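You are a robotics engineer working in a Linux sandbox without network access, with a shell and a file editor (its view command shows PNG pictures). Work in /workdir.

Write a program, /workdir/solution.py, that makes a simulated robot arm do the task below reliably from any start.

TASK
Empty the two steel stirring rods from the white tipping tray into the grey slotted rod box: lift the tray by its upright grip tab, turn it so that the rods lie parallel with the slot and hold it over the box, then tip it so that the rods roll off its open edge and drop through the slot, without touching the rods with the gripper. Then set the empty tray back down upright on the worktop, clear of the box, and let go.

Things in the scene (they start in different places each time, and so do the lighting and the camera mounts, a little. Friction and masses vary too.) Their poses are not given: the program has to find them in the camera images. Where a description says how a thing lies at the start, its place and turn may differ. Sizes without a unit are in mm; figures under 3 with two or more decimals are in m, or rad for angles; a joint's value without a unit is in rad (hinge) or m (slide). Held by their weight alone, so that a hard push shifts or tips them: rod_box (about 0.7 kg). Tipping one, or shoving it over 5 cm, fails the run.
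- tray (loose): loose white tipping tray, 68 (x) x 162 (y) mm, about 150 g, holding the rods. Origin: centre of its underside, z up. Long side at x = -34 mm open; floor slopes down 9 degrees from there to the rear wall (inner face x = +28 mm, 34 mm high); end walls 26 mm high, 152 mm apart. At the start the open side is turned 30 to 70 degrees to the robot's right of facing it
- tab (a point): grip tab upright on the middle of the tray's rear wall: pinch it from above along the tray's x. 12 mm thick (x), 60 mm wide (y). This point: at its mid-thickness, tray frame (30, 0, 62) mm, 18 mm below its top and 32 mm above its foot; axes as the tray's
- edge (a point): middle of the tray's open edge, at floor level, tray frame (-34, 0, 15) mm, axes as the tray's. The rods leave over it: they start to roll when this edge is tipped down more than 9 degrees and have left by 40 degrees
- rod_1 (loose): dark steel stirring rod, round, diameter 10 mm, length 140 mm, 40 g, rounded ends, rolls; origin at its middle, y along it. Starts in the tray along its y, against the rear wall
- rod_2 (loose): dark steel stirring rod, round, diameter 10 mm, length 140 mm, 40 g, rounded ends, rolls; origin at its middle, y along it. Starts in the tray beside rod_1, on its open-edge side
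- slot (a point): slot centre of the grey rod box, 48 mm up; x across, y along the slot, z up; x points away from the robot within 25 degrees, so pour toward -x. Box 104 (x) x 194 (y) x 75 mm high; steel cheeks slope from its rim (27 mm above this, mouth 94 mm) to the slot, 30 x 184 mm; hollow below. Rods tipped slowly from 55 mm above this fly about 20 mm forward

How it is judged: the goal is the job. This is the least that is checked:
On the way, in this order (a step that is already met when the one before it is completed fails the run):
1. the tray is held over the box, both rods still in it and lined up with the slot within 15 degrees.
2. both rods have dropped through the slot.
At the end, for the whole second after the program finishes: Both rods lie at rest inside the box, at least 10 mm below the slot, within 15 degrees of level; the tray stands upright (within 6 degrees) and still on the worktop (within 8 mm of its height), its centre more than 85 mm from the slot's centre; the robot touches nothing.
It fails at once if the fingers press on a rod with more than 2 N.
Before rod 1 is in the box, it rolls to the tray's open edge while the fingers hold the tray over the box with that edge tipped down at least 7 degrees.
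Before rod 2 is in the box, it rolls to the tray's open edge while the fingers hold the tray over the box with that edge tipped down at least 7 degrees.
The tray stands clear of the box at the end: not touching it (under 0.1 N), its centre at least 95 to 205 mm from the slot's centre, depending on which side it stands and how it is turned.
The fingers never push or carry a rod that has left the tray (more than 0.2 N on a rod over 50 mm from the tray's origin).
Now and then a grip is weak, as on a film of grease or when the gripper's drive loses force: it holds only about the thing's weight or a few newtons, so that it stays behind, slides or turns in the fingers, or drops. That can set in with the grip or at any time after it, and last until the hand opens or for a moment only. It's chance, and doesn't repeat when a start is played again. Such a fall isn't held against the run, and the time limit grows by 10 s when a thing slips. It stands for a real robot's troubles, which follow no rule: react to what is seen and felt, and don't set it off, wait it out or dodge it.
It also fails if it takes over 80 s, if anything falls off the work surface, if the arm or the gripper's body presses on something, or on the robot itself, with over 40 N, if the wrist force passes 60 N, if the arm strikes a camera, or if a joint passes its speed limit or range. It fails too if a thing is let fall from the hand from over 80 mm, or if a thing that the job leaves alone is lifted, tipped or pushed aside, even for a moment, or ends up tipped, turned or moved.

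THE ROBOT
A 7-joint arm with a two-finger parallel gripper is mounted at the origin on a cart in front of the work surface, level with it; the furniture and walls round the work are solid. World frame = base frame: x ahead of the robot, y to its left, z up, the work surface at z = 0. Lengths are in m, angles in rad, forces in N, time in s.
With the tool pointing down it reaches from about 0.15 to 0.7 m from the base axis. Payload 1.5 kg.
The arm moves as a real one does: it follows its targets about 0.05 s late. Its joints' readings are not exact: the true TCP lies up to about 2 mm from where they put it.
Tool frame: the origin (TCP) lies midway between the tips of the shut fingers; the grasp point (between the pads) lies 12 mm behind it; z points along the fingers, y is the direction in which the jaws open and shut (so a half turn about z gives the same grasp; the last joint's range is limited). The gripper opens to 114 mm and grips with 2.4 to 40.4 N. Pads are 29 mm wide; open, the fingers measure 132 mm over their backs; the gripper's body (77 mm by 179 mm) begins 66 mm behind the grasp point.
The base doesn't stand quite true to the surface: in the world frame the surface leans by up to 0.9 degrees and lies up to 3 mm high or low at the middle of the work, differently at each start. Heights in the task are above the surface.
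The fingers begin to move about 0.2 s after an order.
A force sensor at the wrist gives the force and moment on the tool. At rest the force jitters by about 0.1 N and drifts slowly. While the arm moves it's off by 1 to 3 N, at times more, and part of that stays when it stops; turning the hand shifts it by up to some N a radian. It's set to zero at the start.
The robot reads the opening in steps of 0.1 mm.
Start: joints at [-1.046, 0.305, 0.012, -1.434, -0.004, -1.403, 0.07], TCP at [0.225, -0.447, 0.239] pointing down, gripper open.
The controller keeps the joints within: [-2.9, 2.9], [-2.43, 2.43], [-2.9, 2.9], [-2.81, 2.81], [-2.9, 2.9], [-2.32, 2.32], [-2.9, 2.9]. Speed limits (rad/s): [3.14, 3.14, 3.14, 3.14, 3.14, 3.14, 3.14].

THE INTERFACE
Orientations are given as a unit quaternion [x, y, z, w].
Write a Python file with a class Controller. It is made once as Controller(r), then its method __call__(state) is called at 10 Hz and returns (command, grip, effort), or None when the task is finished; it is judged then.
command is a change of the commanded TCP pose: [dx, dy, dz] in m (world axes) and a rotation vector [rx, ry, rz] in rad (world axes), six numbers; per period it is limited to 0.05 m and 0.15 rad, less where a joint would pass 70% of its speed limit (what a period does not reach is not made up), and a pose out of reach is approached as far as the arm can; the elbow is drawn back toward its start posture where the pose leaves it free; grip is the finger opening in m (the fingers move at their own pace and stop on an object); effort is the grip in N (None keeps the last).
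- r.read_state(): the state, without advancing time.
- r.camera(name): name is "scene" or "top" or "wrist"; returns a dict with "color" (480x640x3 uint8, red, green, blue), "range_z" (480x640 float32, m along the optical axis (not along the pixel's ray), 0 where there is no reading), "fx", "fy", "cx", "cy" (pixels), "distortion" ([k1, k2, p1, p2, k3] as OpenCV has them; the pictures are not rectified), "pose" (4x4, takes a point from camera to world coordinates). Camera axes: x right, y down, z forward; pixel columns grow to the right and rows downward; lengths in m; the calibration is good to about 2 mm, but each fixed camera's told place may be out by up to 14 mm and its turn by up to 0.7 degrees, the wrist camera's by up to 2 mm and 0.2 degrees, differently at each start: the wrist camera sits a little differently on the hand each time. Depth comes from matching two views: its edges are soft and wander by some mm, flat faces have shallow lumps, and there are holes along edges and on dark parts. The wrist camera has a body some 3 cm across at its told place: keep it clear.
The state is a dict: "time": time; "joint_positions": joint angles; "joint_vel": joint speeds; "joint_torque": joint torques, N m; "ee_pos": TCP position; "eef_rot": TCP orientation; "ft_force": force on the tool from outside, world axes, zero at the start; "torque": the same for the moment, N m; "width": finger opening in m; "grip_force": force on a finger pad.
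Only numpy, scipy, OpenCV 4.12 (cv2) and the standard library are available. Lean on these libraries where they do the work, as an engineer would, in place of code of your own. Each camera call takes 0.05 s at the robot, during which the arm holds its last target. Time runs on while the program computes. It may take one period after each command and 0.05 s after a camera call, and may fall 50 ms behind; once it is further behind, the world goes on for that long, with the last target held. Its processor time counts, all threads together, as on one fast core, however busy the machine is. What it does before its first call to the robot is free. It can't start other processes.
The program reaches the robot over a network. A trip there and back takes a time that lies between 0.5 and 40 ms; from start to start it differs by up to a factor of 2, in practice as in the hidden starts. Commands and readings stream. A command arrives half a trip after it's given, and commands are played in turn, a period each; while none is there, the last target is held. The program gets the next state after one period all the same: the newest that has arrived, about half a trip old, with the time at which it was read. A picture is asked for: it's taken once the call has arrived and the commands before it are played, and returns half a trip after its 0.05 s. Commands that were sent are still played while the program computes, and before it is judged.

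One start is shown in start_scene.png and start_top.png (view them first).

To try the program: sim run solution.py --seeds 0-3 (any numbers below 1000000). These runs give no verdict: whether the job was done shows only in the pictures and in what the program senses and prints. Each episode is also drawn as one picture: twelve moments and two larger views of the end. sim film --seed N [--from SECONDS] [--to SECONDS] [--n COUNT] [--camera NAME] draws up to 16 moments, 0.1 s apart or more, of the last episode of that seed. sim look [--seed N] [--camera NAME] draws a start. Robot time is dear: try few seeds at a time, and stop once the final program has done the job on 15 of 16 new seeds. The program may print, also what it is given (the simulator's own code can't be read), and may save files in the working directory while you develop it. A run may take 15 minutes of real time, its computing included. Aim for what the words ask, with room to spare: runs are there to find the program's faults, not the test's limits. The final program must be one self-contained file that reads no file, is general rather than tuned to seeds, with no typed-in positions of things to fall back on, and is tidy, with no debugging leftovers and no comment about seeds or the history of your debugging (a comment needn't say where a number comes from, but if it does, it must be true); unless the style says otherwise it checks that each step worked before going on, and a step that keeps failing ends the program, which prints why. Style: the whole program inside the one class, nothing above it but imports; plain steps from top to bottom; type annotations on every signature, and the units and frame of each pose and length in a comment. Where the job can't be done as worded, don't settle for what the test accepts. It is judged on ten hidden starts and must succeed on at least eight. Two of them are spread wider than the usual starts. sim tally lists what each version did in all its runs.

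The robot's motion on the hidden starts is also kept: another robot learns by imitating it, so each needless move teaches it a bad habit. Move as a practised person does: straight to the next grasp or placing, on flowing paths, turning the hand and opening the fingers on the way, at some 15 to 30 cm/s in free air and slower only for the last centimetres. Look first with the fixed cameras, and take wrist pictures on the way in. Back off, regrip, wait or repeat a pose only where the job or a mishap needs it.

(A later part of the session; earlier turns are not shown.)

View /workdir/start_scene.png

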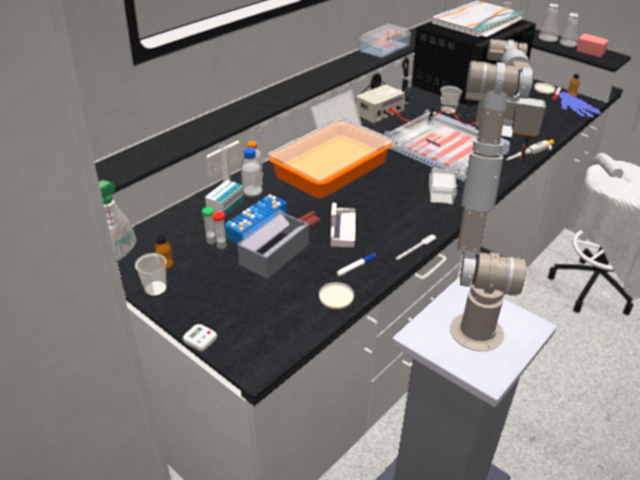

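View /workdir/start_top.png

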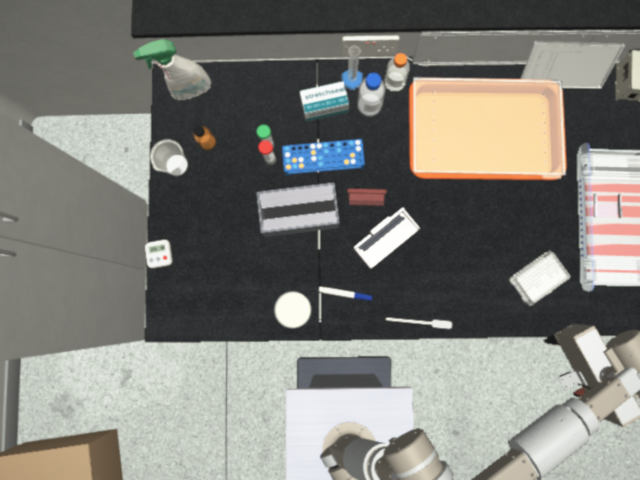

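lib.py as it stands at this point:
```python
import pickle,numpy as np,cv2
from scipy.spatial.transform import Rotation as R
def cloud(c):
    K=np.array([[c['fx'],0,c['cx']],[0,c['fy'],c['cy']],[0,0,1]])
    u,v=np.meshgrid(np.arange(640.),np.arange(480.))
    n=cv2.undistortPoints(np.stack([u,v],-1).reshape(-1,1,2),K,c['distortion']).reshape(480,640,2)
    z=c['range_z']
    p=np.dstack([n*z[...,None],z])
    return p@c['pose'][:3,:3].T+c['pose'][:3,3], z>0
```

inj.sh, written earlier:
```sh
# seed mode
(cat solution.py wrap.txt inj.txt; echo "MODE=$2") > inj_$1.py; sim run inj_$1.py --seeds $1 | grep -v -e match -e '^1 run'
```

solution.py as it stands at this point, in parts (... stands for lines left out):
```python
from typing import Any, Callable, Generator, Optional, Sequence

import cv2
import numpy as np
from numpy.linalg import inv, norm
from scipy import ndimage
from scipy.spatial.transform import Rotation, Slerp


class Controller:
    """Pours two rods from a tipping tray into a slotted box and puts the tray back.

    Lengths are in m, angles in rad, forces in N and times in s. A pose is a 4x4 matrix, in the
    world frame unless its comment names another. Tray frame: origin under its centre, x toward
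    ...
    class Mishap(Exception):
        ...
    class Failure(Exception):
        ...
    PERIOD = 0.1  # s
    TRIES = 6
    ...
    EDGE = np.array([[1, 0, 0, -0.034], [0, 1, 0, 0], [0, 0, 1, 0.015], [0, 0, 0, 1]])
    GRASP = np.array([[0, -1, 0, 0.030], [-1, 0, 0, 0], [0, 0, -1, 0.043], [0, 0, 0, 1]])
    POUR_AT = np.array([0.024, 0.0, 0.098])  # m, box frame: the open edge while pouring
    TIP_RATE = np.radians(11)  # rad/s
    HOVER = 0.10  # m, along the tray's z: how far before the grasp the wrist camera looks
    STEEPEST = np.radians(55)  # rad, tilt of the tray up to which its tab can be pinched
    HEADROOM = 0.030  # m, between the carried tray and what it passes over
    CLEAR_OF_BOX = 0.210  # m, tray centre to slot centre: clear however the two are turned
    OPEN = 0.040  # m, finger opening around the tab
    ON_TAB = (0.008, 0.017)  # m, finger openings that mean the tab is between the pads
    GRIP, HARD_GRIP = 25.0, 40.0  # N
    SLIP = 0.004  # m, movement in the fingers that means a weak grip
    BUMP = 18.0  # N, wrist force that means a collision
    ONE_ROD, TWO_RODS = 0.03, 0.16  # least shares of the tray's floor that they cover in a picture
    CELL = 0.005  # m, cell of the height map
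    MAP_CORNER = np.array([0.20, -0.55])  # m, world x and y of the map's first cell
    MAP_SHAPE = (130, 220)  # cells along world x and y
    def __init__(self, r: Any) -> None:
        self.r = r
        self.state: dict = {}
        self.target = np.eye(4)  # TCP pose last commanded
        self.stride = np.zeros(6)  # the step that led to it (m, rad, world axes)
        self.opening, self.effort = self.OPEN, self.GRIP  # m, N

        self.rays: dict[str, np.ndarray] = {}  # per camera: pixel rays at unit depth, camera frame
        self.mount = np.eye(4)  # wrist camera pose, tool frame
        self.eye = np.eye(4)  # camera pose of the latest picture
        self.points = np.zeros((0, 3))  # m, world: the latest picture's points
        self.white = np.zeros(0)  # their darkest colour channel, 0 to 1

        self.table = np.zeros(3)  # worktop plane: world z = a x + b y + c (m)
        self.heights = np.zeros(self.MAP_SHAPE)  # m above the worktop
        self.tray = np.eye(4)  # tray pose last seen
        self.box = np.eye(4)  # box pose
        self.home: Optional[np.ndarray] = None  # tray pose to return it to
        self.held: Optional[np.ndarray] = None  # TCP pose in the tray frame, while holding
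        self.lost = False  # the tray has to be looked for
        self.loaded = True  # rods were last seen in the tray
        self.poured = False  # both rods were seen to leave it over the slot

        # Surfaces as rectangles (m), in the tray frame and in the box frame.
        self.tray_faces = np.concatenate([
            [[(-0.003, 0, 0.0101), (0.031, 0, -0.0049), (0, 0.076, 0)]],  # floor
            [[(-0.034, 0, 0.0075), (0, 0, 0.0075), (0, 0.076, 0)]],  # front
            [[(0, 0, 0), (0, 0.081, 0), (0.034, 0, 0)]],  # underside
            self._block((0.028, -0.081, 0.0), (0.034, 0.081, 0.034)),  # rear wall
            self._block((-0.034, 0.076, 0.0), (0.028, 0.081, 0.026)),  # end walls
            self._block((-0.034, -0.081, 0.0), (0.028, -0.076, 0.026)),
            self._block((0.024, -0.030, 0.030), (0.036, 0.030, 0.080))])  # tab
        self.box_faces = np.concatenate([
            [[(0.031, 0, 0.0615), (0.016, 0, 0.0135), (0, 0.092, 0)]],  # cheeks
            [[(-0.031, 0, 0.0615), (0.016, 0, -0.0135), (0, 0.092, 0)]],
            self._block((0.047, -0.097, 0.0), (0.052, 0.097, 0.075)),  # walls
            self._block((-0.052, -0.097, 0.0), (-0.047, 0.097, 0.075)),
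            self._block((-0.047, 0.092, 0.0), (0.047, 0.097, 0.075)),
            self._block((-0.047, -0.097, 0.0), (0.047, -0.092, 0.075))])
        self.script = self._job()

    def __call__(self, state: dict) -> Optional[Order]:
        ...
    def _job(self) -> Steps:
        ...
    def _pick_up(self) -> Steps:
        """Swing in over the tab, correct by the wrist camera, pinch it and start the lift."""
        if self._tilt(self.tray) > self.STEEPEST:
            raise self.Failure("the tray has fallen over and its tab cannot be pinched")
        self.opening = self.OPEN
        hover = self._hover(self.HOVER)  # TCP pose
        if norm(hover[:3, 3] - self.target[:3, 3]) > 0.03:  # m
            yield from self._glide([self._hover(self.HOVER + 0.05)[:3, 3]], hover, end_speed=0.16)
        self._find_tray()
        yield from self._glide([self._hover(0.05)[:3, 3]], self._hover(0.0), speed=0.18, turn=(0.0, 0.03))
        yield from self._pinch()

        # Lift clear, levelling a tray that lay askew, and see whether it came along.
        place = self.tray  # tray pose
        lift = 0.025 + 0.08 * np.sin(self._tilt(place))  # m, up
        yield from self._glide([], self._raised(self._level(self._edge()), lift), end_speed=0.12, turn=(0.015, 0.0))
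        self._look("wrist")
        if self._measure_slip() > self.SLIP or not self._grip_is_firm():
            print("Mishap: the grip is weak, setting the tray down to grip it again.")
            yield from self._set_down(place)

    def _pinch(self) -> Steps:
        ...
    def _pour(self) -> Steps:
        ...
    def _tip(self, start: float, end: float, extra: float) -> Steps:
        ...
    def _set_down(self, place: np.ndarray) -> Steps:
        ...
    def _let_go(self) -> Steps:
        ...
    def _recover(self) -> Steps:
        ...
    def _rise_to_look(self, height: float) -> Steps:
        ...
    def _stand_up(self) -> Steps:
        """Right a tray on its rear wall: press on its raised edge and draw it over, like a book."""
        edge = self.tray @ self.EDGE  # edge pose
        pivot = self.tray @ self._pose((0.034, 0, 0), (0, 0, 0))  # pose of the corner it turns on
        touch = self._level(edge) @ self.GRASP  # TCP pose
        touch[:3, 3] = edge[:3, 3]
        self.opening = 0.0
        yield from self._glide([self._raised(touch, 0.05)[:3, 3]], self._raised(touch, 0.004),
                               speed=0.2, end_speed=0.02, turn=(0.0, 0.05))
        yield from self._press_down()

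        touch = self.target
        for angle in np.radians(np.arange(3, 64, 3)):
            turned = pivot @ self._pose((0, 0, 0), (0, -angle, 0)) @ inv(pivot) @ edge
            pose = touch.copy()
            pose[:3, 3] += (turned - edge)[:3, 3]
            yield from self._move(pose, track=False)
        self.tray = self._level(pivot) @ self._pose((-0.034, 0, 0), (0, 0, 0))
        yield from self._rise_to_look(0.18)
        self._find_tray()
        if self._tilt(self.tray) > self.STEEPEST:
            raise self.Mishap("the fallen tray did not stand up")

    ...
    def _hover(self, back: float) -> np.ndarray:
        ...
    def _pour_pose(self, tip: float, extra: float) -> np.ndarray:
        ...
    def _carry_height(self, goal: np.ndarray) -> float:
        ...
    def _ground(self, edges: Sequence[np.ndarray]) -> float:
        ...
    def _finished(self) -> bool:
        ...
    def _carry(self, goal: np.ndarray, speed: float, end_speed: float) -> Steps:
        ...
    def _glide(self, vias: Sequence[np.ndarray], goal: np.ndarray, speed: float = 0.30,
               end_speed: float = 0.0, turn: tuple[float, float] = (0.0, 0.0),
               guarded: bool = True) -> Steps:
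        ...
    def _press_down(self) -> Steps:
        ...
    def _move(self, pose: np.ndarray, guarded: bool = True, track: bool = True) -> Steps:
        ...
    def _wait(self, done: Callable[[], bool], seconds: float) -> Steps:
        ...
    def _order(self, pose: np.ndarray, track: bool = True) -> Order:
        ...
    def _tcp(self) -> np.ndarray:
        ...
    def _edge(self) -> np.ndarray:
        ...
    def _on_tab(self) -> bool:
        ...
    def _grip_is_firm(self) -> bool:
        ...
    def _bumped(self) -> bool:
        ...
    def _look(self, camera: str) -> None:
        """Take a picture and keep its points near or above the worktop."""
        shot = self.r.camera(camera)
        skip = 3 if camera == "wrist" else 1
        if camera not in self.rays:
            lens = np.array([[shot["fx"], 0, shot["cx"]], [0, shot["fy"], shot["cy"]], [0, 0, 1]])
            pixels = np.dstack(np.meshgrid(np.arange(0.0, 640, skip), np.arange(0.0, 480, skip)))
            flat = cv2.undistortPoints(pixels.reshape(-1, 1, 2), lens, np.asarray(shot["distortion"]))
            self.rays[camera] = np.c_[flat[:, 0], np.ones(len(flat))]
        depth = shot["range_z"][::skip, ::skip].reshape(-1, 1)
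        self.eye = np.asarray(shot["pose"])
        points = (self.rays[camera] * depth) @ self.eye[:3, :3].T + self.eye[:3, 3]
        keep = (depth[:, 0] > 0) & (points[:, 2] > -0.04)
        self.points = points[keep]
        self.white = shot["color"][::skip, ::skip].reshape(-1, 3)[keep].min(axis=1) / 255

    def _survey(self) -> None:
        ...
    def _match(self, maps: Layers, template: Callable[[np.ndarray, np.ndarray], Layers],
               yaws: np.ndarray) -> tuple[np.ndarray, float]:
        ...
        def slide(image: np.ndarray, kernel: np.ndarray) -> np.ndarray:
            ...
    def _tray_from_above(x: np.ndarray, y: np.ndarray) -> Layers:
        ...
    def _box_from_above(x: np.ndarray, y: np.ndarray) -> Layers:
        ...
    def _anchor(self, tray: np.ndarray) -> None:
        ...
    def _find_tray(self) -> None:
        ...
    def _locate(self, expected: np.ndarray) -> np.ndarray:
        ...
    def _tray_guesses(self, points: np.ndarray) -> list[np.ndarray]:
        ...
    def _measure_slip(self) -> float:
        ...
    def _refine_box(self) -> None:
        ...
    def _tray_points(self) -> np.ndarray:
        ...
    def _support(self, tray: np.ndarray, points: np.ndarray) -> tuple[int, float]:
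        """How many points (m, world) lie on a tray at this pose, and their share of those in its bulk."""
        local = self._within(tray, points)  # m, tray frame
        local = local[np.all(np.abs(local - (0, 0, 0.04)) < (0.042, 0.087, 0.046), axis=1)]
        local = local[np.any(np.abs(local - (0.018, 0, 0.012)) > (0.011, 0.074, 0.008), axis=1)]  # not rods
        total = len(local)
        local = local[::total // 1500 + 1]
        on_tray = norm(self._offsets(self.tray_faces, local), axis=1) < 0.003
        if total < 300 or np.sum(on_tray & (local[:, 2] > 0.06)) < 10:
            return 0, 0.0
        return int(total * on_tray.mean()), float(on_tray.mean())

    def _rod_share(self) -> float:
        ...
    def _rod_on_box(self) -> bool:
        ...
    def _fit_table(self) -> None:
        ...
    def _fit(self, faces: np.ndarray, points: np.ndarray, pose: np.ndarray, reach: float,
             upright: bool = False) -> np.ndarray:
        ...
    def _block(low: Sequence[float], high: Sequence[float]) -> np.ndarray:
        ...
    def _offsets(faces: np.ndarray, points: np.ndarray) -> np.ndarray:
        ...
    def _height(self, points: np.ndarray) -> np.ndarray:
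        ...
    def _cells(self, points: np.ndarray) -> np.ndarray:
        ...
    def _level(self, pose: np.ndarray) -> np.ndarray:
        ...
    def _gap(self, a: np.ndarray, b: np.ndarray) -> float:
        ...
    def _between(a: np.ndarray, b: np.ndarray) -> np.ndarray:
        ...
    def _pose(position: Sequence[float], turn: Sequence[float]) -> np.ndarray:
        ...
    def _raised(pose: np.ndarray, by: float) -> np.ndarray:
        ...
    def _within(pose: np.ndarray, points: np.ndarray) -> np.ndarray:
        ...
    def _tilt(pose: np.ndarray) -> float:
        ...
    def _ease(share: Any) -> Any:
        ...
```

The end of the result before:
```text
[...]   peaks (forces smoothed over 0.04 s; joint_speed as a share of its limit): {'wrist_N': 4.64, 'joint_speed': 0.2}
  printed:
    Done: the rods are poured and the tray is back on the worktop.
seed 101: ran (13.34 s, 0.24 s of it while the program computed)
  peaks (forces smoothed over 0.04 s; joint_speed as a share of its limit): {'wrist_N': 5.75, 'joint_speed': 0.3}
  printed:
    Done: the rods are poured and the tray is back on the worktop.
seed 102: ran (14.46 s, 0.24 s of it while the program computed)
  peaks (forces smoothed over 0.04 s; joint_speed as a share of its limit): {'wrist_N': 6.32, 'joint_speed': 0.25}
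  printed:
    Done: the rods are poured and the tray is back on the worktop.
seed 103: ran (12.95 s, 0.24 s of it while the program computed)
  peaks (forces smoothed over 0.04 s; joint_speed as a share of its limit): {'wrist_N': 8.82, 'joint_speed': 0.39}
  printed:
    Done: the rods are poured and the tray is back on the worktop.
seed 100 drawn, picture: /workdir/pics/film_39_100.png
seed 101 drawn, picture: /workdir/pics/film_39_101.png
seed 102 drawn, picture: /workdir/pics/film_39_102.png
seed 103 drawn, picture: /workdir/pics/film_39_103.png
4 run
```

```bash
cd /workdir; python3 - <<'E'
s=open('solution.py').read()
a="""        yield from self._glide([], self._raised(self._level(self._edge()), lift), end_speed=0.12, turn=(0.015, 0.0))
"""
assert a in s
s=s.replace(a,"""        lifted = self._raised(self._level(self._edge()), lift)  # edge pose
        yield from self._glide([], lifted, end_speed=0.12, turn=(0.015, 0.0))
""")
open('solution.py','w').write(s)
E
bash inj.sh 19 "('tip',19,'open',4)"; bash inj.sh 20 "('back',3,'open',3)";  bash inj.sh 21 "('lift',1,'open',6)"; bash inj.sh 22 "('tip',4,'open',1)"
```

```text
seed 19: ran (23.01 s, 0.78 s of it while the program computed)
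  peaks (forces smoothed over 0.04 s; joint_speed as a share of its limit): {'wrist_N': 8.83, 'joint_speed': 0.54}
  printed:
    2.3 find [ 570.8 -186.    -0.9] [-0.1 -0.8 50.2] [1.62e+03 9.90e-01] loaded True h -0.2
    3.9 slip 1.1 [1.1 0.4 1.9] [0.1 0.1 0.7] [3.386e+03 9.900e-01] g 25 z 16
    6.2 box [509.2 139.5   1.1] [  0.    0.  -20.8] moved [ 4.7 -6.4  0.1] [ 0.   0.  -1.1]
    6.2 slip 0.3 [2.  0.4 1.9] [ 0.  -0.2  0.4] [3.441e+03 9.900e-01] g 25 z 102
       rods 0.243
    8.1 INJECT ('tip', 19, 'open', 4)
    8.4 slip 19.0 [ -6.2   1.5 -13.6] [0.8 5.  1.2] [3.056e+03 9.800e-01] g 1 z 81
       rods 0.000
    Mishap: the fingers lost their hold on the tray.
    10.3 find [578.9 113.2  35.9] [-13.9  87.1 -35.5] [914.     0.97] loaded False h 34.6
    15.1 find [557.4 120.8   1.2] [  0.2  -0.1 -22.9] [1.03e+03 9.70e-01] loaded False h -0.0
    15.9 find [558.  120.8   1.3] [  0.4  -0.2 -21.3] [1.267e+03 9.900e-01] loaded False h 0.0
    17.6 slip 1.1 [0.9 1.6 0.7] [ 0.1 -0.   0.3] [2.593e+03 9.800e-01] g 40 z 18
    19.7 slip 0.3 [0.8 1.2 0.7] [0.2 0.  0.6] [3.311e+03 9.800e-01] g 40 z 45
    21.6 find [ 571.7 -184.8   -0.8] [ 0.  -0.4 49.7] [1.589e+03 9.700e-01] loaded False h -0.0
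    Done: the rods are poured and the tray is back on the worktop.
    weak [(3.5, 4.7), (8.4, 0.9), (8.6, 0.5), (8.7, 0.1), (17.2, 2.0)] 5
    log data/r_247183.pkl t=21.6
seed 19 drawn, picture: /workdir/pics/film_40_19.png
seed 20: ran (24.75 s, 1.03 s of it while the program computed)
  peaks (forces smoothed over 0.04 s; joint_speed as a share of its limit): {'wrist_N': 12.09, 'joint_speed': 0.59}
  printed:
    1.7 find [ 456.7 -315.     5.5] [-0.4  0.  44.6] [1.406e+03 9.800e-01] loaded True h -0.0
    3.4 slip 0.6 [ 0.2 -2.3  2. ] [-0.2 -0.1  0.8] [3.684e+03 1.000e+00] g 25 z 23
    6.4 box [472.6 194.8   1.7] [0.  0.  1.5] moved [ 0.6 -8.  -0.9] [0. 0. 1.]
    6.4 slip 0.1 [ 0.2 -2.3  2. ] [-0.3 -0.2  0.7] [3.647e+03 9.900e-01] g 25 z 105
       rods 0.229
    8.7 slip 0.4 [-0.6 -2.4  2.1] [-0.3  0.1  0.5] [3.533e+03 9.800e-01] g 25 z 99
       rods 0.000
    8.9 INJECT ('back', 3, 'open', 3)
    Mishap: the fingers lost their hold on the tray.
    Mishap: the tab is not between the fingers.
    11.5 find [574.6 128.   41.3] [-83.1  85.4 -63.5] [897.     0.95] loaded False h 37.7
    16.4 find [543.8 114.6   2.1] [-0.4 -0.3 -2.8] [1.266e+03 9.500e-01] loaded False h -1.5
    17.3 find [544.7 115.    2.2] [-0.4 -0.4 -3.5] [1.306e+03 9.200e-01] loaded False h -1.4
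    19.0 slip 0.2 [ 0.1 -0.9  2. ] [-0.   0.   0.6] [3.164e+03 9.500e-01] g 40 z 22
    21.4 slip 0.2 [-0.  -0.9  2.2] [0.1 0.1 0.8] [3.6e+03 9.9e-01] g 40 z 50
    23.3 find [ 456.3 -313.9    5.4] [-0.4  0.3 43.3] [1.64e+03 9.80e-01] loaded False h -0.1
    Done: the rods are poured and the tray is back on the worktop.
    weak [(3.0, 0.6), (9.2, 0.2)] 2
    log data/r_247014.pkl t=23.3
seed 20 drawn, picture: /workdir/pics/film_41_20.png
seed 21: ran (20.76 s, 0.47 s of it while the program computed)
  peaks (forces smoothed over 0.04 s; joint_speed as a share of its limit): {'wrist_N': 6.15, 'joint_speed': 0.35}
  printed:
    3.8 find [570.2 353.4  -1.9] [ 0.3  0.4 50.9] [1.521e+03 9.800e-01] loaded True h 0.2
    5.2 INJECT ('lift', 1, 'open', 6)
    Mishap: the fingers lost their hold on the tray.
    Mishap: the tab is not between the fingers.
       rods 0.306
    7.5 find [571.4 351.9  -2.4] [ 0.4  0.9 51.6] [1.149e+03 9.800e-01] loaded True h -0.3
    8.2 find [572.3 352.3  -1.9] [ 0.4  0.4 51.5] [1.539e+03 9.600e-01] loaded True h 0.2
    9.9 slip 1.3 [-0.   0.6  1.7] [ 0.2 -0.1  1.3] [3.406e+03 9.900e-01] g 40 z 11
    12.7 box [ 448.6 -173.     4.4] [  0.    0.  -18.2] moved [ 0.6  7.  -1. ] [ 0.   0.  -1.1]
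    12.7 slip 0.7 [-0.9  0.2  2. ] [0.1 0.1 0.6] [3.294e+03 9.900e-01] g 40 z 105
       rods 0.226
    15.0 slip 0.0 [-1.4  0.3  2. ] [0.1 0.1 0.4] [3.271e+03 9.700e-01] g 40 z 101
       rods 0.000
    17.6 slip 0.4 [-1.3  0.1  1.7] [0.1 0.2 0.5] [3.333e+03 9.900e-01] g 40 z 42
    19.3 find [568.  356.2  -1.8] [ 0.5  0.9 52.3] [1.542e+03 9.700e-01] loaded False h 0.3
    Done: the rods are poured and the tray is back on the worktop.
    weak [(5.1, 0.2), (9.5, 1.3)] 2
    log data/r_245674.pkl t=19.3
seed 21 drawn, picture: /workdir/pics/film_42_21.png
seed 22: ran (14.22 s, 0.24 s of it while the program computed)
  peaks (forces smoothed over 0.04 s; joint_speed as a share of its limit): {'wrist_N': 5.59, 'joint_speed': 0.52}
  printed:
    2.2 find [ 5.554e+02 -1.756e+02  5.000e-01] [ 0.3  0.1 89.2] [1.442e+03 9.700e-01] loaded True h -0.3
    3.8 slip 0.6 [ 1.4 -1.2  1.5] [-0.2  0.  -0.6] [3.455e+03 9.800e-01] g 25 z 18
    6.4 box [ 5.430e+02  2.361e+02 -5.000e-01] [0.  0.  7.3] moved [-0.6 -7.1  0.2] [ 0.  0. -0.]
    6.4 slip 0.5 [ 0.3 -1.3  1.6] [-0.1  0.3  0.4] [3.442e+03 9.900e-01] g 25 z 99
       rods 0.236
    6.8 INJECT ('tip', 4, 'open', 1)
    8.7 slip 15.9 [  0.4  -1.8 -14.4] [-0.6  0.1  0.2] [3.137e+03 9.800e-01] g 40 z 83
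       rods 0.000
    11.1 slip 0.3 [  0.3  -1.8 -14.4] [-0.5  0.2  0.7] [3.089e+03 9.900e-01] g 40 z 44
    12.8 find [ 553.7 -175.1    0.6] [ 0.4  0.2 88.3] [1.597e+03 9.800e-01] loaded False h -0.2
    Done: the rods are poured and the tray is back on the worktop.
    weak [(3.4, 0.4), (7.0, 2.9)] 2
    log data/r_245629.pkl t=12.8
seed 22 drawn, picture: /workdir/pics/film_43_22.png
```

```bash
cd /workdir; sim film --seed 19 --from 8.3 --to 15.5 --n 12 --camera wrist; sim tally | tail -8; cp $(ls -t pics/part* | head -1) a.png
```

View /workdir/a.png

```text
picture: /workdir/pics/part_3_19.png
version 17, inj_17.py: 1 runs, on seeds 17; peak wrist force 6 N, highest fall 74 mm, largest shift of a thing to be left alone 0 mm
version 18, inj_18.py: 1 runs, on seeds 18; peak wrist force 8 N, highest fall 58 mm, largest shift of a thing to be left alone 19 mm
version 19, solution.py: 4 runs, on seeds 100-103; peak wrist force 9 N, highest fall 68 mm, largest shift of a thing to be left alone 0 mm
version 20, inj_19.py: 1 runs, on seeds 19; peak wrist force 9 N, highest fall 57 mm, largest shift of a thing to be left alone 1 mm
version 21, inj_20.py: 1 runs, on seeds 20; peak wrist force 12 N, highest fall 66 mm, largest shift of a thing to be left alone 4 mm
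version 22, inj_21.py: 1 runs, on seeds 21; peak wrist force 6 N, highest fall 76 mm, largest shift of a thing to be left alone 0 mm
version 23, inj_22.py: 1 runs, on seeds 22; peak wrist force 6 N, highest fall 62 mm, largest shift of a thing to be left alone 0 mm
The program as it stands hasn't run.
```

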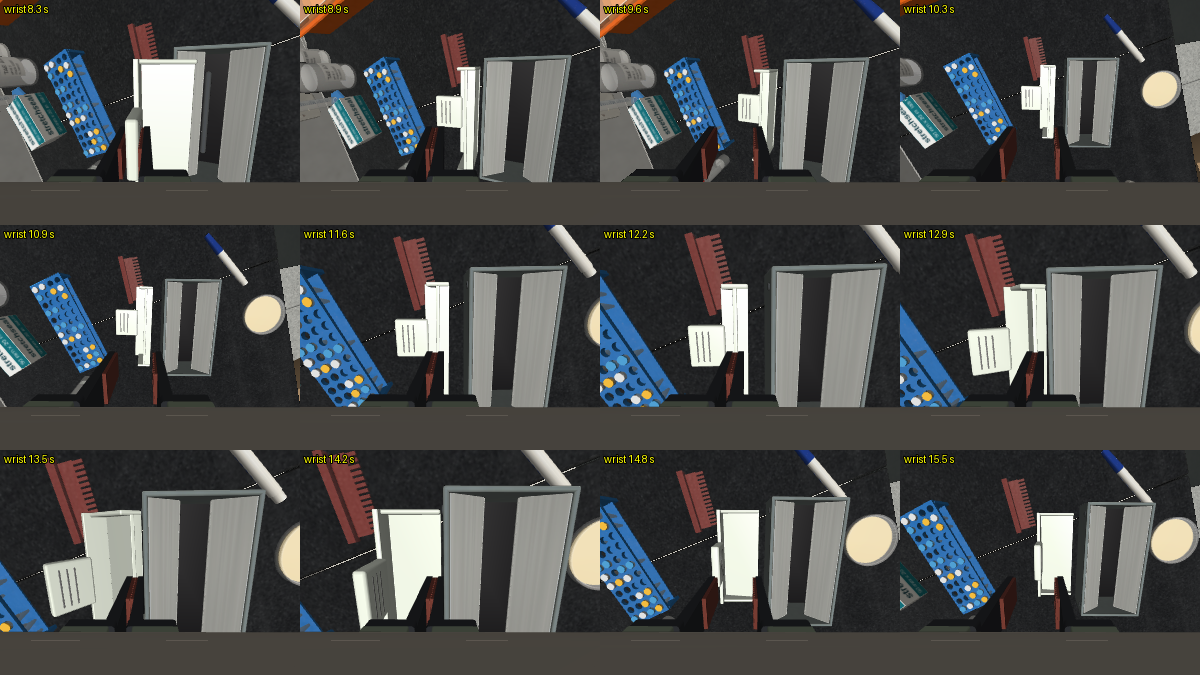

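```bash
cd /workdir; python3 - <<'E'
s=open('solution.py').read()
a=s.index("        touch = self.target\n"); b=s.index("        yield from self._rise_to_look(0.18)")
s=s[:a]+'''        # Drag it back from anything in front. Past 33 degrees the fingers only go down and the
        # tray's base slides back under them, so that it needs little room.
        level = self._level(pivot)  # pose whose x points to the side where the tab lies
        for back in np.arange(0.0, 0.045, 0.005):  # m, along that x
            if self._ground([level @ self._pose((back - 0.037, 0, 0), (0, 0, 0))]) < level[2, 3] + 0.04:
                break
        for _ in range(round(back / 0.005)):
            pose = self.target.copy()  # TCP pose
            pose[:3, 3] += 0.005 * level[:3, 0]
            yield from self._move(pose, track=False)
        touch = self.target
        for degrees in range(3, 67, 3):
            across, down = (pivot @ self._pose((0, 0, 0), (0, -angle, 0)) @ inv(pivot) @ edge - edge
                            for angle in np.radians([min(degrees, 33), degrees]))
            pose = touch.copy()  # TCP pose
            pose[:3, 3] += (*across[:2, 3], down[2, 3])
            yield from self._move(pose, track=False)
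        self.tray = level @ self._pose((back, 0, 0), (0, 0, 0))
'''+s[b:]
open('solution.py','w').write(s)
E
bash inj.sh 19 "('tip',19,'open',4)" | tail -13; bash inj.sh 20 "('back',3,'open',3)" | tail -13; sim film --seed 19 --from 10 --to 16.5 --n 12 --camera wrist; cp $(ls -t pics/part* | head -1) a.png;  sim film --seed 20 --from 11 --to 17.5 --n 12 --camera wrist; cp $(ls -t pics/part* | head -1) b.png; sim tally | tail -3
```

View /workdir/a.png

View /workdir/b.png

```text
    8.5 slip 18.6 [ -6.3   0.5 -13.3] [0.9 5.  1.4] [3.012e+03 9.800e-01] g 1 z 81
       rods 0.000
    Mishap: the fingers lost their hold on the tray.
    10.3 find [579. 114.  36.] [-12.3  87.4 -34.7] [911.     0.98] loaded False h 34.7
    15.8 find [598.8 103.2   1.5] [  0.6  -0.2 -23.1] [1.388e+03 9.800e-01] loaded False h 0.1
    16.5 find [597.5 104.    1.8] [  0.4  -0.  -23.3] [1.486e+03 9.800e-01] loaded False h 0.4
    18.2 slip 0.7 [0.4 0.5 0.4] [ 0.2 -0.   0.9] [3.435e+03 9.900e-01] g 40 z 16
    20.2 slip 0.2 [0.2 0.5 0.4] [ 0.2 -0.   1.1] [3.339e+03 9.800e-01] g 40 z 46
    22.0 find [ 571.9 -183.1   -0.8] [-0.  -0.7 49.1] [1.596e+03 9.700e-01] loaded False h -0.1
    Done: the rods are poured and the tray is back on the worktop.
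    weak [(3.5, 3.2), (8.5, 0.8), (8.6, 0.5), (8.7, 0.1), (17.8, 9.0)] 5
    log data/r_247183.pkl t=22.0
seed 19 drawn, picture: /workdir/pics/film_44_19.png
    8.8 INJECT ('back', 3, 'open', 3)
    Mishap: the fingers lost their hold on the tray.
    Mishap: the tab is not between the fingers.
    11.4 find [562.4 119.5  36.6] [-20.3  86.4 -18.2] [894.     0.98] loaded False h 32.9
    16.8 find [576.  120.8   2.3] [-0.4 -0.7  1.8] [1.409e+03 9.800e-01] loaded False h -1.5
    17.5 find [574.1 120.5   2.5] [-0.3 -0.4  2.2] [1.537e+03 9.700e-01] loaded False h -1.3
    19.2 slip 0.3 [ 0.1 -0.1  1. ] [-0.1 -0.1  0.4] [3.549e+03 9.800e-01] g 40 z 18
    21.6 slip 0.1 [0.1 0.1 1. ] [-0.1 -0.   0.3] [3.525e+03 9.800e-01] g 40 z 50
    23.5 find [ 457.1 -313.6    5.4] [-0.4  0.1 43.6] [1.642e+03 9.700e-01] loaded False h -0.1
    Done: the rods are poured and the tray is back on the worktop.
    weak [(9.1, 0.2)] 1
    log data/r_247014.pkl t=23.5
seed 20 drawn, picture: /workdir/pics/film_45_20.png
picture: /workdir/pics/part_4_19.png
picture: /workdir/pics/part_5_20.png
version 24, inj_19.py: 1 runs, on seeds 19; peak wrist force 12 N, highest fall 56 mm, largest shift of a thing to be left alone 52 mm
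version 25, inj_20.py: 1 runs, on seeds 20; peak wrist force 16 N, highest fall 61 mm, largest shift of a thing to be left alone 38 mm
The program as it stands hasn't run.
```

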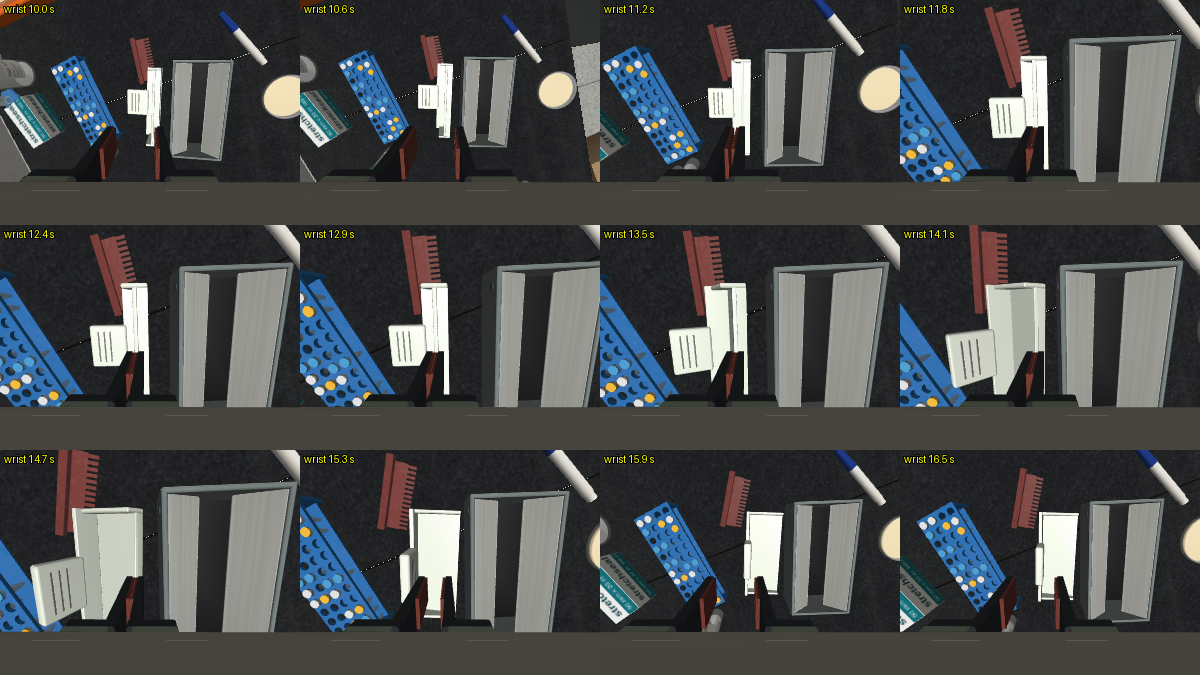

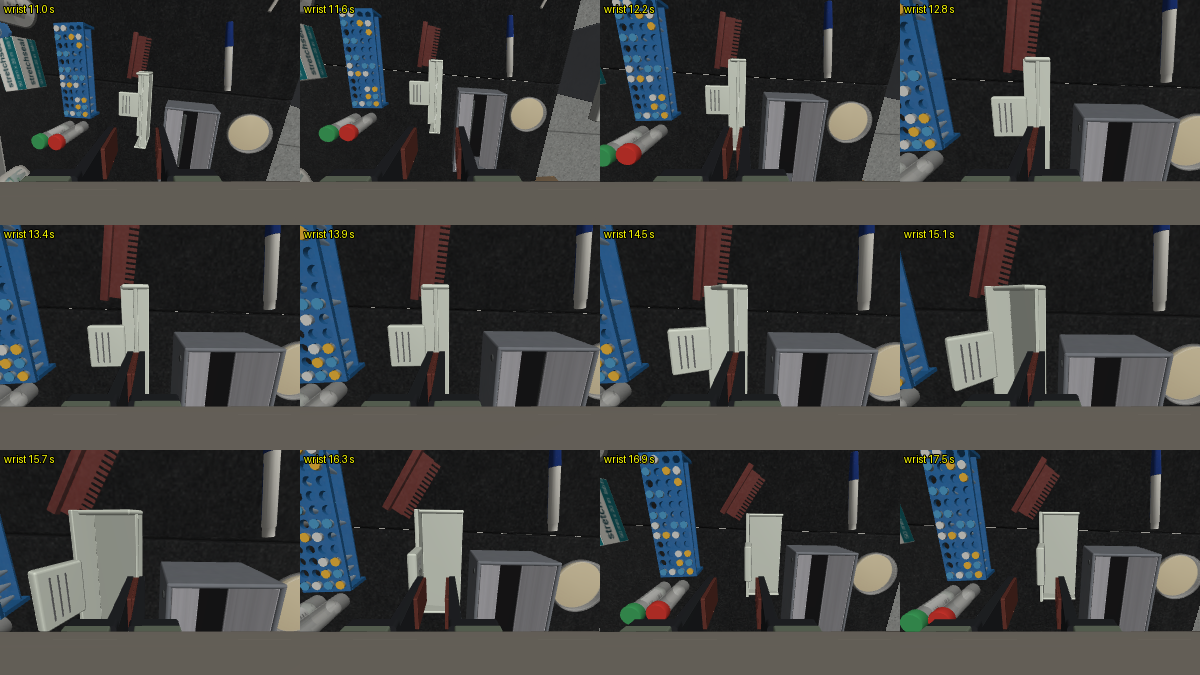

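```bash
cd /workdir; python3 - <<'E'
s=open('solution.py').read()
a=s.index("        # Drag it back from anything"); b=s.index("        touch = self.target\n")
s=s[:a]+'''        # Past 33 degrees the fingers only go down and the tray's base slides back under them,
        # so that it needs little more room than it took up lying.
'''+s[b:]
s=s.replace("self.tray = level @ self._pose((back, 0, 0), (0, 0, 0))","self.tray = self._level(pivot)")
open('solution.py','w').write(s)
E
bash inj.sh 19 "('tip',19,'open',4)" | tail -10; bash inj.sh 20 "('back',3,'open',3)" | tail -10; sim film --seed 19 --from 10 --to 16.5 --n 12 --camera wrist; cp $(ls -t pics/part* | head -1) a.png; sim tally | tail -3
```

View /workdir/a.png

```text
    19.0 find [360.  172.5  39. ] [-176.4   85.4  -14.4] [1.291e+03 8.800e-01] loaded False h 38.9
    Mishap: the hand bumped into something.
    Mishap: the wrist camera does not show the tray.
    24.2 find [509.1 140.9  40.4] [ -0.5  31.5 157.7] [8.78e+02 7.20e-01] loaded False h 39.3
    25.4 find [353.6 170.6  38.8] [-170.5   85.6   -4.7] [1.237e+03 8.600e-01] loaded False h 38.8
    Mishap: the hand bumped into something.
    29.2 find [516.1 141.3  40. ] [ -0.7  46.8 156.9] [1.23e+03 6.00e-01] loaded False h 38.9
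    30.6 find [345.1 198.5  39.6] [179.3  83.9  32.9] [1.001e+03 9.500e-01] loaded False h 39.5
    Mishap: the hand bumped into something.
seed 19 drawn, picture: /workdir/pics/film_46_19.png
    16.7 find [562.  125.3  37.1] [-23.3  86.9 -13.7] [1.186e+03 9.900e-01] loaded False h 33.5
    21.5 find [559.7 124.6   2.1] [-0.4 -0.3  3.8] [1.261e+03 9.800e-01] loaded False h -1.5
    22.2 find [559.3 124.4   2.2] [-0.4 -0.3  3.6] [1.407e+03 9.800e-01] loaded False h -1.4
    23.9 slip 0.4 [-0.1  0.4  0.9] [0.  0.1 0.6] [3.288e+03 9.800e-01] g 40 z 18
    26.4 slip 0.1 [0.  0.4 0.9] [0.1 0.2 0.7] [3.534e+03 9.900e-01] g 40 z 50
    28.1 find [ 457.2 -313.9    5.4] [-0.4  0.2 43.8] [1.629e+03 9.700e-01] loaded False h -0.1
    Done: the rods are poured and the tray is back on the worktop.
    weak [(3.0, 0.6), (9.2, 0.2)] 2
    log data/r_247014.pkl t=28.1
seed 20 drawn, picture: /workdir/pics/film_47_20.png
picture: /workdir/pics/part_6_19.png
version 26, inj_19.py: 1 runs, on seeds 19; peak wrist force 68 N, highest fall 66 mm, largest shift of a thing to be left alone 20 mm
version 27, inj_20.py: 1 runs, on seeds 20; peak wrist force 19 N, highest fall 66 mm, largest shift of a thing to be left alone 21 mm
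The program as it stands hasn't run.
```

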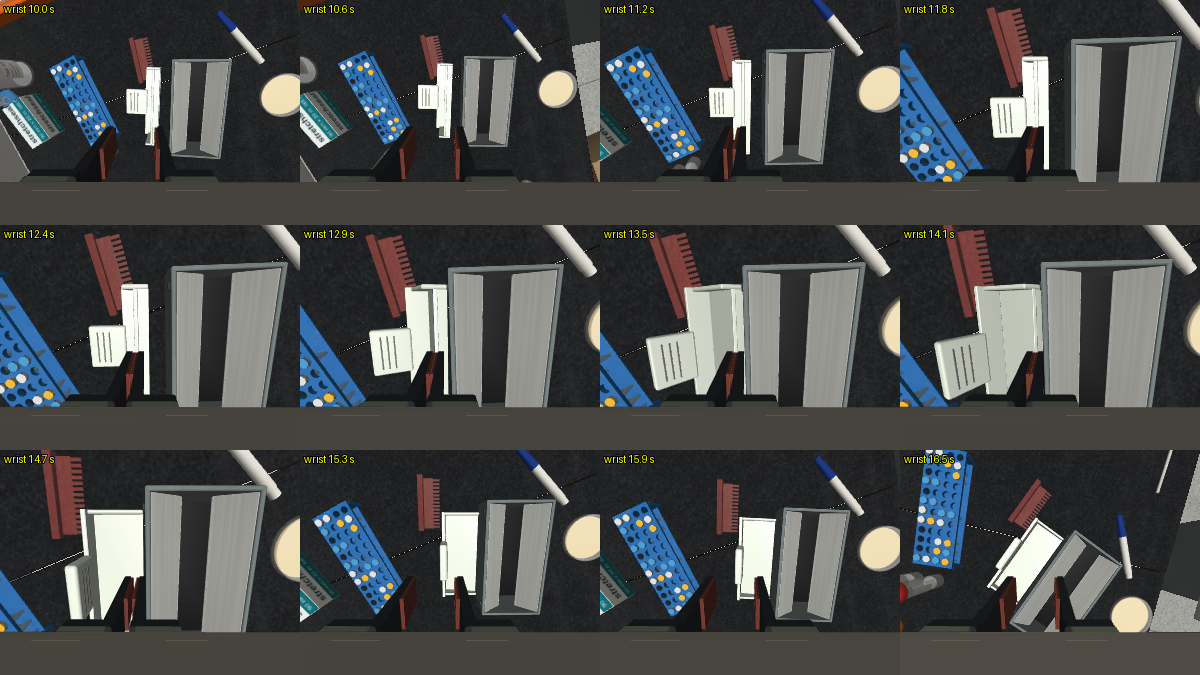

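```bash
cd /workdir; python3 - <<'E'
s=open('solution.py').read()
def rep(a,b):
    global s
    assert s.count(a)==1,a
    s=s.replace(a,b)
rep("Past 33 degrees","Past 48 degrees"); rep("min(degrees, 33)","min(degrees, 48)")
rep("so that it needs little more room than it took up lying.","so that it needs less room in front.")
rep("from scipy import ndimage\n","from scipy import ndimage\nfrom scipy.spatial import cKDTree\n")
rep('''        if total < 300 or np.sum(on_tray & (local[:, 2] > 0.06)) < 10:
            return 0, 0.0
        return int(total * on_tray.mean()), float(on_tray.mean())
''','''        if total < 300 or np.sum(on_tray & (local[:, 2] > 0.06)) < 10 or self._see_through(tray) > 0.3:
            return 0, 0.0
        return int(total * on_tray.mean()), float(on_tray.mean())

    def _see_through(self, tray: np.ndarray) -> float:
        """Largest share of the floor or the tab of a tray at this pose that the camera sees past."""
        if self.sight is None:
            seen = self._within(self.eye, self.points)  # m, camera frame
            self.sight = cKDTree(seen[:, :2] / seen[:, 2:], balanced_tree=False), seen[:, 2]
        rays, depths = self.sight
        shares = []
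        for part in (np.mgrid[-0.026:0.022:4j, -0.07:0.07:7j, 0.004:0.004:1j],  # m, tray frame: floor
                     np.mgrid[0.030:0.030:1j, -0.022:0.022:4j, 0.040:0.072:3j]):  # and tab
            inside = self._within(inv(tray) @ self.eye, part.reshape(3, -1).T)  # m, camera frame
            nearest = rays.query(inside[:, :2] / inside[:, 2:])[1]
            shares.append(np.mean(depths[nearest] > inside[:, 2] + 0.008))
        return float(max(shares))
''')
rep('''        self.white = np.zeros(0)  # their darkest colour channel, 0 to 1
''','''        self.white = np.zeros(0)  # their darkest colour channel, 0 to 1
        self.sight: Optional[tuple[cKDTree, np.ndarray]] = None  # their rays and depths (m)
''')
rep("        self.points = points[keep]\n","        self.points, self.sight = points[keep], None\n")
open('solution.py','w').write(s)
E
cat > t3.py <<'E'
from lib import *
import glob,time,solution,sys
np.set_printoptions(suppress=True,precision=2,linewidth=220)
class Rb:
    def camera(s,n): return s.c
def P(T): return '%s %s'%((T[:3,3]*1e3).round(0),R.from_matrix(T[:3,:3]).as_euler('xyz',degrees=True).round(0))
for f in sorted(glob.glob('data/r_*')):
    log,shots=pickle.load(open(f,'rb'));r=Rb();C=solution.Controller(r);print(f)
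    r.c=shots[1][2];C._survey();r.c=shots[2][2];C.state={};C._find_tray()
    for n,t,c,s in shots[2:]:
        r.c=c;C._look('wrist');T=c['pose']@np.linalg.inv(np.linalg.inv(log[0][1])@shots[0][2]['pose'])
        g=T@np.linalg.inv(C.GRASP)
        C.lost=s['width']>0.02
        if C.lost: g[2,3]=0.02
        t0=time.time()
        try:
            p=C._locate(g);print('  %.1f'%t,P(p),np.round(C._support(p,C._tray_points()),2),'see %.2f'%C._see_through(p),'%.3f'%(time.time()-t0))
        except C.Mishap as e: print('  %.1f'%t,e)
E
python3 t3.py 2>&1 | grep -v -i warn
```

```text
data/r_245629.pkl
  2.2 [ 555. -176.    1.] [ 0.  0. 89.] [1438.      0.98] see 0.00 0.269
  3.8 [ 556. -175.   18.] [ 0. -0. 89.] [3455.      0.98] see 0.00 0.022
  6.4 [591. 246.  99.] [-0.  0.  8.] [3445.      0.99] see 0.00 0.025
  8.7 [609. 244.  82.] [ -0. -23.   8.] [3132.      0.98] see 0.00 0.029
  11.1 [ 559. -175.   44.] [ 0.  0. 90.] [3089.      0.99] see 0.00 0.021
  12.8 [ 554. -175.    1.] [ 0.  0. 88.] [1598.      0.98] see 0.00 0.281
  12.8 the wrist camera does not show the tray
data/r_245674.pkl
  3.8 [570. 353.  -2.] [ 0.  1. 51.] [1525.      0.98] see 0.00 0.285
  6.1 [571. 352.  -2.] [ 0.  1. 51.] [2310.    1.] see 0.00 0.021
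  7.5 [571. 352.  -2.] [ 0.  1. 52.] [1149.      0.98] see 0.00 0.264
  8.2 [572. 352.  -2.] [ 0.  0. 52.] [1545.      0.97] see 0.00 0.275
  9.9 [567. 348.  11.] [ 1.  1. 52.] [3406.      0.99] see 0.00 0.023
  12.7 [ 494. -191.  105.] [  0.   0. -17.] [3318.      0.99] see 0.00 0.026
  15.0 [ 506. -191.  101.] [ -0. -23. -18.] [3301.      0.98] see 0.00 0.029
  17.6 [573. 353.  42.] [ 0.  0. 51.] [3333.      0.99] see 0.00 0.024
  19.3 [569. 357.  -2.] [ 0.  1. 51.] [1569.      0.98] see 0.00 0.287
  19.3 the wrist camera does not show the tray
data/r_246472.pkl
  1.9 [ 494. -250.    7.] [ 0.  0. 65.] [1558.      0.98] see 0.00 0.261
  3.6 [ 496. -248.   25.] [ 0.  0. 65.] [3571.      0.99] see 0.00 0.020
  6.0 [498.  96. 103.] [-0.  0. -7.] [3564.      0.99] see 0.00 0.025
  8.2 [508.  96. 102.] [ -0. -22.  -6.] [3550.      0.98] see 0.00 0.028
  8.2 [508.  96. 102.] [ -0. -22.  -5.] [3490.      0.98] see 0.00 0.028
  8.7 [510.  97. 103.] [  0. -22.  -7.] [3593.      0.97] see 0.00 0.026
  9.0 [508.  95. 102.] [ -0. -22.  -6.] [3477.      0.98] see 0.00 0.026
  9.4 [509.  95. 102.] [  0. -22.  -6.] [3502.      0.98] see 0.00 0.025
  9.7 [510.  95. 102.] [  0. -22.  -6.] [3556.      0.98] see 0.00 0.027
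  10.1 [508.  96. 102.] [ -0. -22.  -6.] [3504.      0.99] see 0.00 0.027
  10.5 [509.  95. 102.] [ -0. -22.  -6.] [3564.      0.98] see 0.00 0.027
  10.8 [509.  96. 102.] [ -0. -22.  -6.] [3481.      0.97] see 0.00 0.025
  11.2 [509.  96. 102.] [ -0. -22.  -6.] [3532.      0.97] see 0.00 0.026
  11.6 [508.  96. 102.] [ -0. -22.  -6.] [3523.      0.98] see 0.00 0.027
  14.0 [ 497. -247.   51.] [-0.  0. 65.] [3562.      0.98] see 0.00 0.021
  16.0 [ 493. -249.    7.] [ 0.  1. 65.] [1650.      0.98] see 0.00 0.260
  16.0 the wrist camera does not show the tray
data/r_247014.pkl
  1.7 [ 457. -315.    5.] [-0.  0. 45.] [1406.      0.98] see 0.00 0.257
  3.4 [ 457. -316.   23.] [ 0.  0. 45.] [3684.    1.] see 0.00 0.026
  6.4 [521. 200. 105.] [-0.  0.  0.] [3625.      0.99] see 0.00 0.028
  8.7 [533. 196.  99.] [  0. -22.   2.] [3535.      0.98] see 0.00 0.035
  9.8 [577. 126.  44.] [-138.   87. -119.] [1007.      0.87] see 0.00 0.300
  11.5 [574. 128.  42.] [-85.  85. -66.] [895.     0.95] see 0.00 0.280
  16.7 [562. 125.  37.] [-24.  87. -14.] [1188.      0.99] see 0.00 0.268
  21.5 [560. 125.   2.] [-0. -0.  4.] [1290.      0.98] see 0.00 0.277
  22.2 [559. 124.   2.] [-0. -0.  4.] [1432.      0.98] see 0.00 0.293
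  23.9 [557. 125.  18.] [-0.  0.  4.] [3321.      0.98] see 0.00 0.026
  26.4 [ 459. -315.   50.] [-0. -0. 45.] [3534.      0.99] see 0.00 0.021
  28.1 [ 457. -314.    5.] [-0.  0. 44.] [1638.      0.97] see 0.00 0.207
  28.1 the wrist camera does not show the tray
data/r_247183.pkl
  2.3 [ 571. -186.   -1.] [-0. -1. 50.] [1615.      0.98] see 0.00 0.268
  3.9 [ 569. -185.   16.] [ 1. -0. 50.] [3485.      0.99] see 0.00 0.020
  6.2 [553. 128. 102.] [ -0.   0. -20.] [3498.      0.99] see 0.00 0.022
  8.5 [565. 119.  81.] [  0. -17. -20.] [3042.      0.99] see 0.00 0.026
  10.3 [579. 114.  36.] [-12.  87. -35.] [911.     0.98] see 0.00 0.244
  15.8 [599. 103.   1.] [  1.  -0. -23.] [1388.      0.98] see 0.00 0.262
  16.5 [599. 103.   2.] [  0.   0. -24.] [1520.      0.97] see 0.00 0.231
  18.2 [593. 101.  16.] [ -0.   1. -23.] [3457.      0.99] see 0.00 0.026
  20.2 [ 571. -185.   46.] [-0. -1. 50.] [3331.      0.98] see 0.00 0.025
  22.0 [ 572. -183.   -1.] [ 0. -1. 49.] [1609.      0.98] see 0.00 0.299
  22.0 the wrist camera does not show the tray
data/r_247630.pkl
  2.0 [ 435. -182.    2.] [-0. -0. 41.] [1569.      0.99] see 0.00 0.184
  3.6 [ 434. -182.   21.] [ 0.  0. 41.] [3603.      0.99] see 0.00 0.022
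  6.7 [647. 341. 104.] [-0.  0. 17.] [3612.      0.99] see 0.00 0.025
  9.0 [661. 335.  99.] [ -0. -23.  18.] [3457.      0.99] see 0.00 0.026
  9.0 [661. 336. 100.] [ -0. -23.  18.] [3470.      0.99] see 0.00 0.025
  9.4 [662. 336. 102.] [ -0. -23.  18.] [3464.      0.98] see 0.00 0.025
  9.8 [662. 336. 102.] [ -0. -23.  18.] [3461.      0.98] see 0.00 0.027
  10.1 [662. 336. 102.] [ -0. -23.  18.] [3454.      0.98] see 0.00 0.026
  10.5 [662. 336. 102.] [  0. -23.  17.] [3405.      0.98] see 0.00 0.027
  10.9 [662. 336. 102.] [  0. -23.  17.] [3478.      0.99] see 0.00 0.026
  11.2 [663. 336. 103.] [  0. -23.  17.] [3492.      0.98] see 0.00 0.025
  11.6 [663. 336. 103.] [  0. -24.  17.] [3494.      0.98] see 0.00 0.026
  11.9 [662. 336. 103.] [  0. -24.  18.] [3468.      0.99] see 0.00 0.026
  12.3 [663. 337. 103.] [  0. -23.  17.] [3483.      0.98] see 0.00 0.025
  15.4 [ 439. -182.   47.] [-1. -1. 41.] [3552.      0.99] see 0.00 0.021
  17.2 [ 434. -180.    2.] [-0. -0. 40.] [1634.      0.98] see 0.00 0.206
  17.2 the wrist camera does not show the tray
data/r_247685.pkl
  3.3 [510. 250.   5.] [ 0. -1. 58.] [1579.      0.98] see 0.00 0.251
  4.9 [512. 253.  20.] [ 0. -1. 57.] [3324.      0.99] see 0.00 0.022
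  6.8 [511. 249.   5.] [ 0. -1. 57.] [1539.      0.97] see 0.00 0.250
  6.8 [511. 249.   5.] [ 0. -0. 57.] [1525.      0.97] see 0.00 0.242
  8.6 [507. 247.  21.] [ 1.  1. 58.] [3398.      0.99] see 0.00 0.020
  11.6 [ 603. -346.   99.] [ 0.  0. -5.] [3334.      0.99] see 0.00 0.026
  13.8 [ 616. -351.   99.] [ -0. -22.  -6.] [3306.      0.98] see 0.00 0.027
  16.6 [512. 251.  48.] [ 0. -1. 56.] [3349.      0.98] see 0.00 0.020
  18.4 [510. 252.   5.] [ 0. -1. 57.] [1595.      0.98] see 0.00 0.268
  18.4 the wrist camera does not show the tray
data/r_247687.pkl
  2.1 [ 426. -127.    3.] [-0. -0. 48.] [1627.      0.98] see 0.00 0.174
  3.6 [ 426. -129.   23.] [ 0.  0. 48.] [3616.      0.99] see 0.00 0.022
  5.8 [ 437. -124.    4.] [-0. -0. 47.] [1142.      0.99] see 0.00 0.160
  6.5 [ 437. -124.    3.] [-0. -0. 47.] [1422.      0.98] see 0.00 0.194
  8.2 [ 432. -124.   21.] [ 1.  1. 48.] [3568.      0.99] see 0.00 0.021
  10.4 [580. 168. 108.] [ -0.  -0. -18.] [3464.      0.99] see 0.00 0.026
  12.7 [586. 153. 103.] [  0. -23. -19.] [3518.      0.98] see 0.00 0.027
  14.8 [ 431. -125.   49.] [-1. -1. 47.] [3453.      0.99] see 0.00 0.020
  16.5 [ 426. -122.    3.] [-0. -1. 47.] [1610.      0.98] see 0.00 0.203
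  16.5 the wrist camera does not show the tray
data/r_248261.pkl
  3.6 [607. 303.   3.] [ 0. -1. 48.] [1634.      0.99] see 0.00 0.258
  5.2 [609. 301.  20.] [ 0.  0. 48.] [3468.      0.99] see 0.00 0.020
  8.1 [ 518. -260.   95.] [ -0.   0. -22.] [3427.      0.99] see 0.00 0.024
  10.4 [ 528. -264.   93.] [ -0. -23. -21.] [3459.      0.98] see 0.00 0.029
  10.4 [ 528. -264.   93.] [ -0. -23. -22.] [3459.      0.98] see 0.00 0.029
  10.8 [ 529. -264.   93.] [ -0. -23. -22.] [3485.      0.98] see 0.00 0.029
  11.2 [ 529. -264.   93.] [  0. -23. -22.] [3504.      0.98] see 0.00 0.031
  11.5 [ 528. -264.   93.] [  0. -23. -22.] [3442.      0.98] see 0.00 0.030
  11.9 [ 529. -264.   93.] [ -0. -23. -22.] [3479.      0.98] see 0.00 0.029
  12.3 [ 529. -264.   93.] [ -0. -23. -21.] [3485.      0.99] see 0.00 0.028
  12.6 [ 528. -264.   93.] [ -0. -23. -21.] [3464.      0.99] see 0.00 0.030
  13.0 [ 529. -264.   93.] [  0. -23. -22.] [3517.      0.98] see 0.00 0.030
  13.4 [ 528. -264.   93.] [  0. -23. -22.] [3419.      0.98] see 0.00 0.028
  13.7 [ 529. -264.   93.] [ -0. -23. -22.] [3503.      0.99] see 0.00 0.026
  16.7 [611. 304.  46.] [ 0. -1. 47.] [3509.      0.99] see 0.00 0.021
  18.3 [606. 302.   3.] [ 1. -0. 48.] [1606.      0.98] see 0.00 0.299
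  18.3 the wrist camera does not show the tray
```

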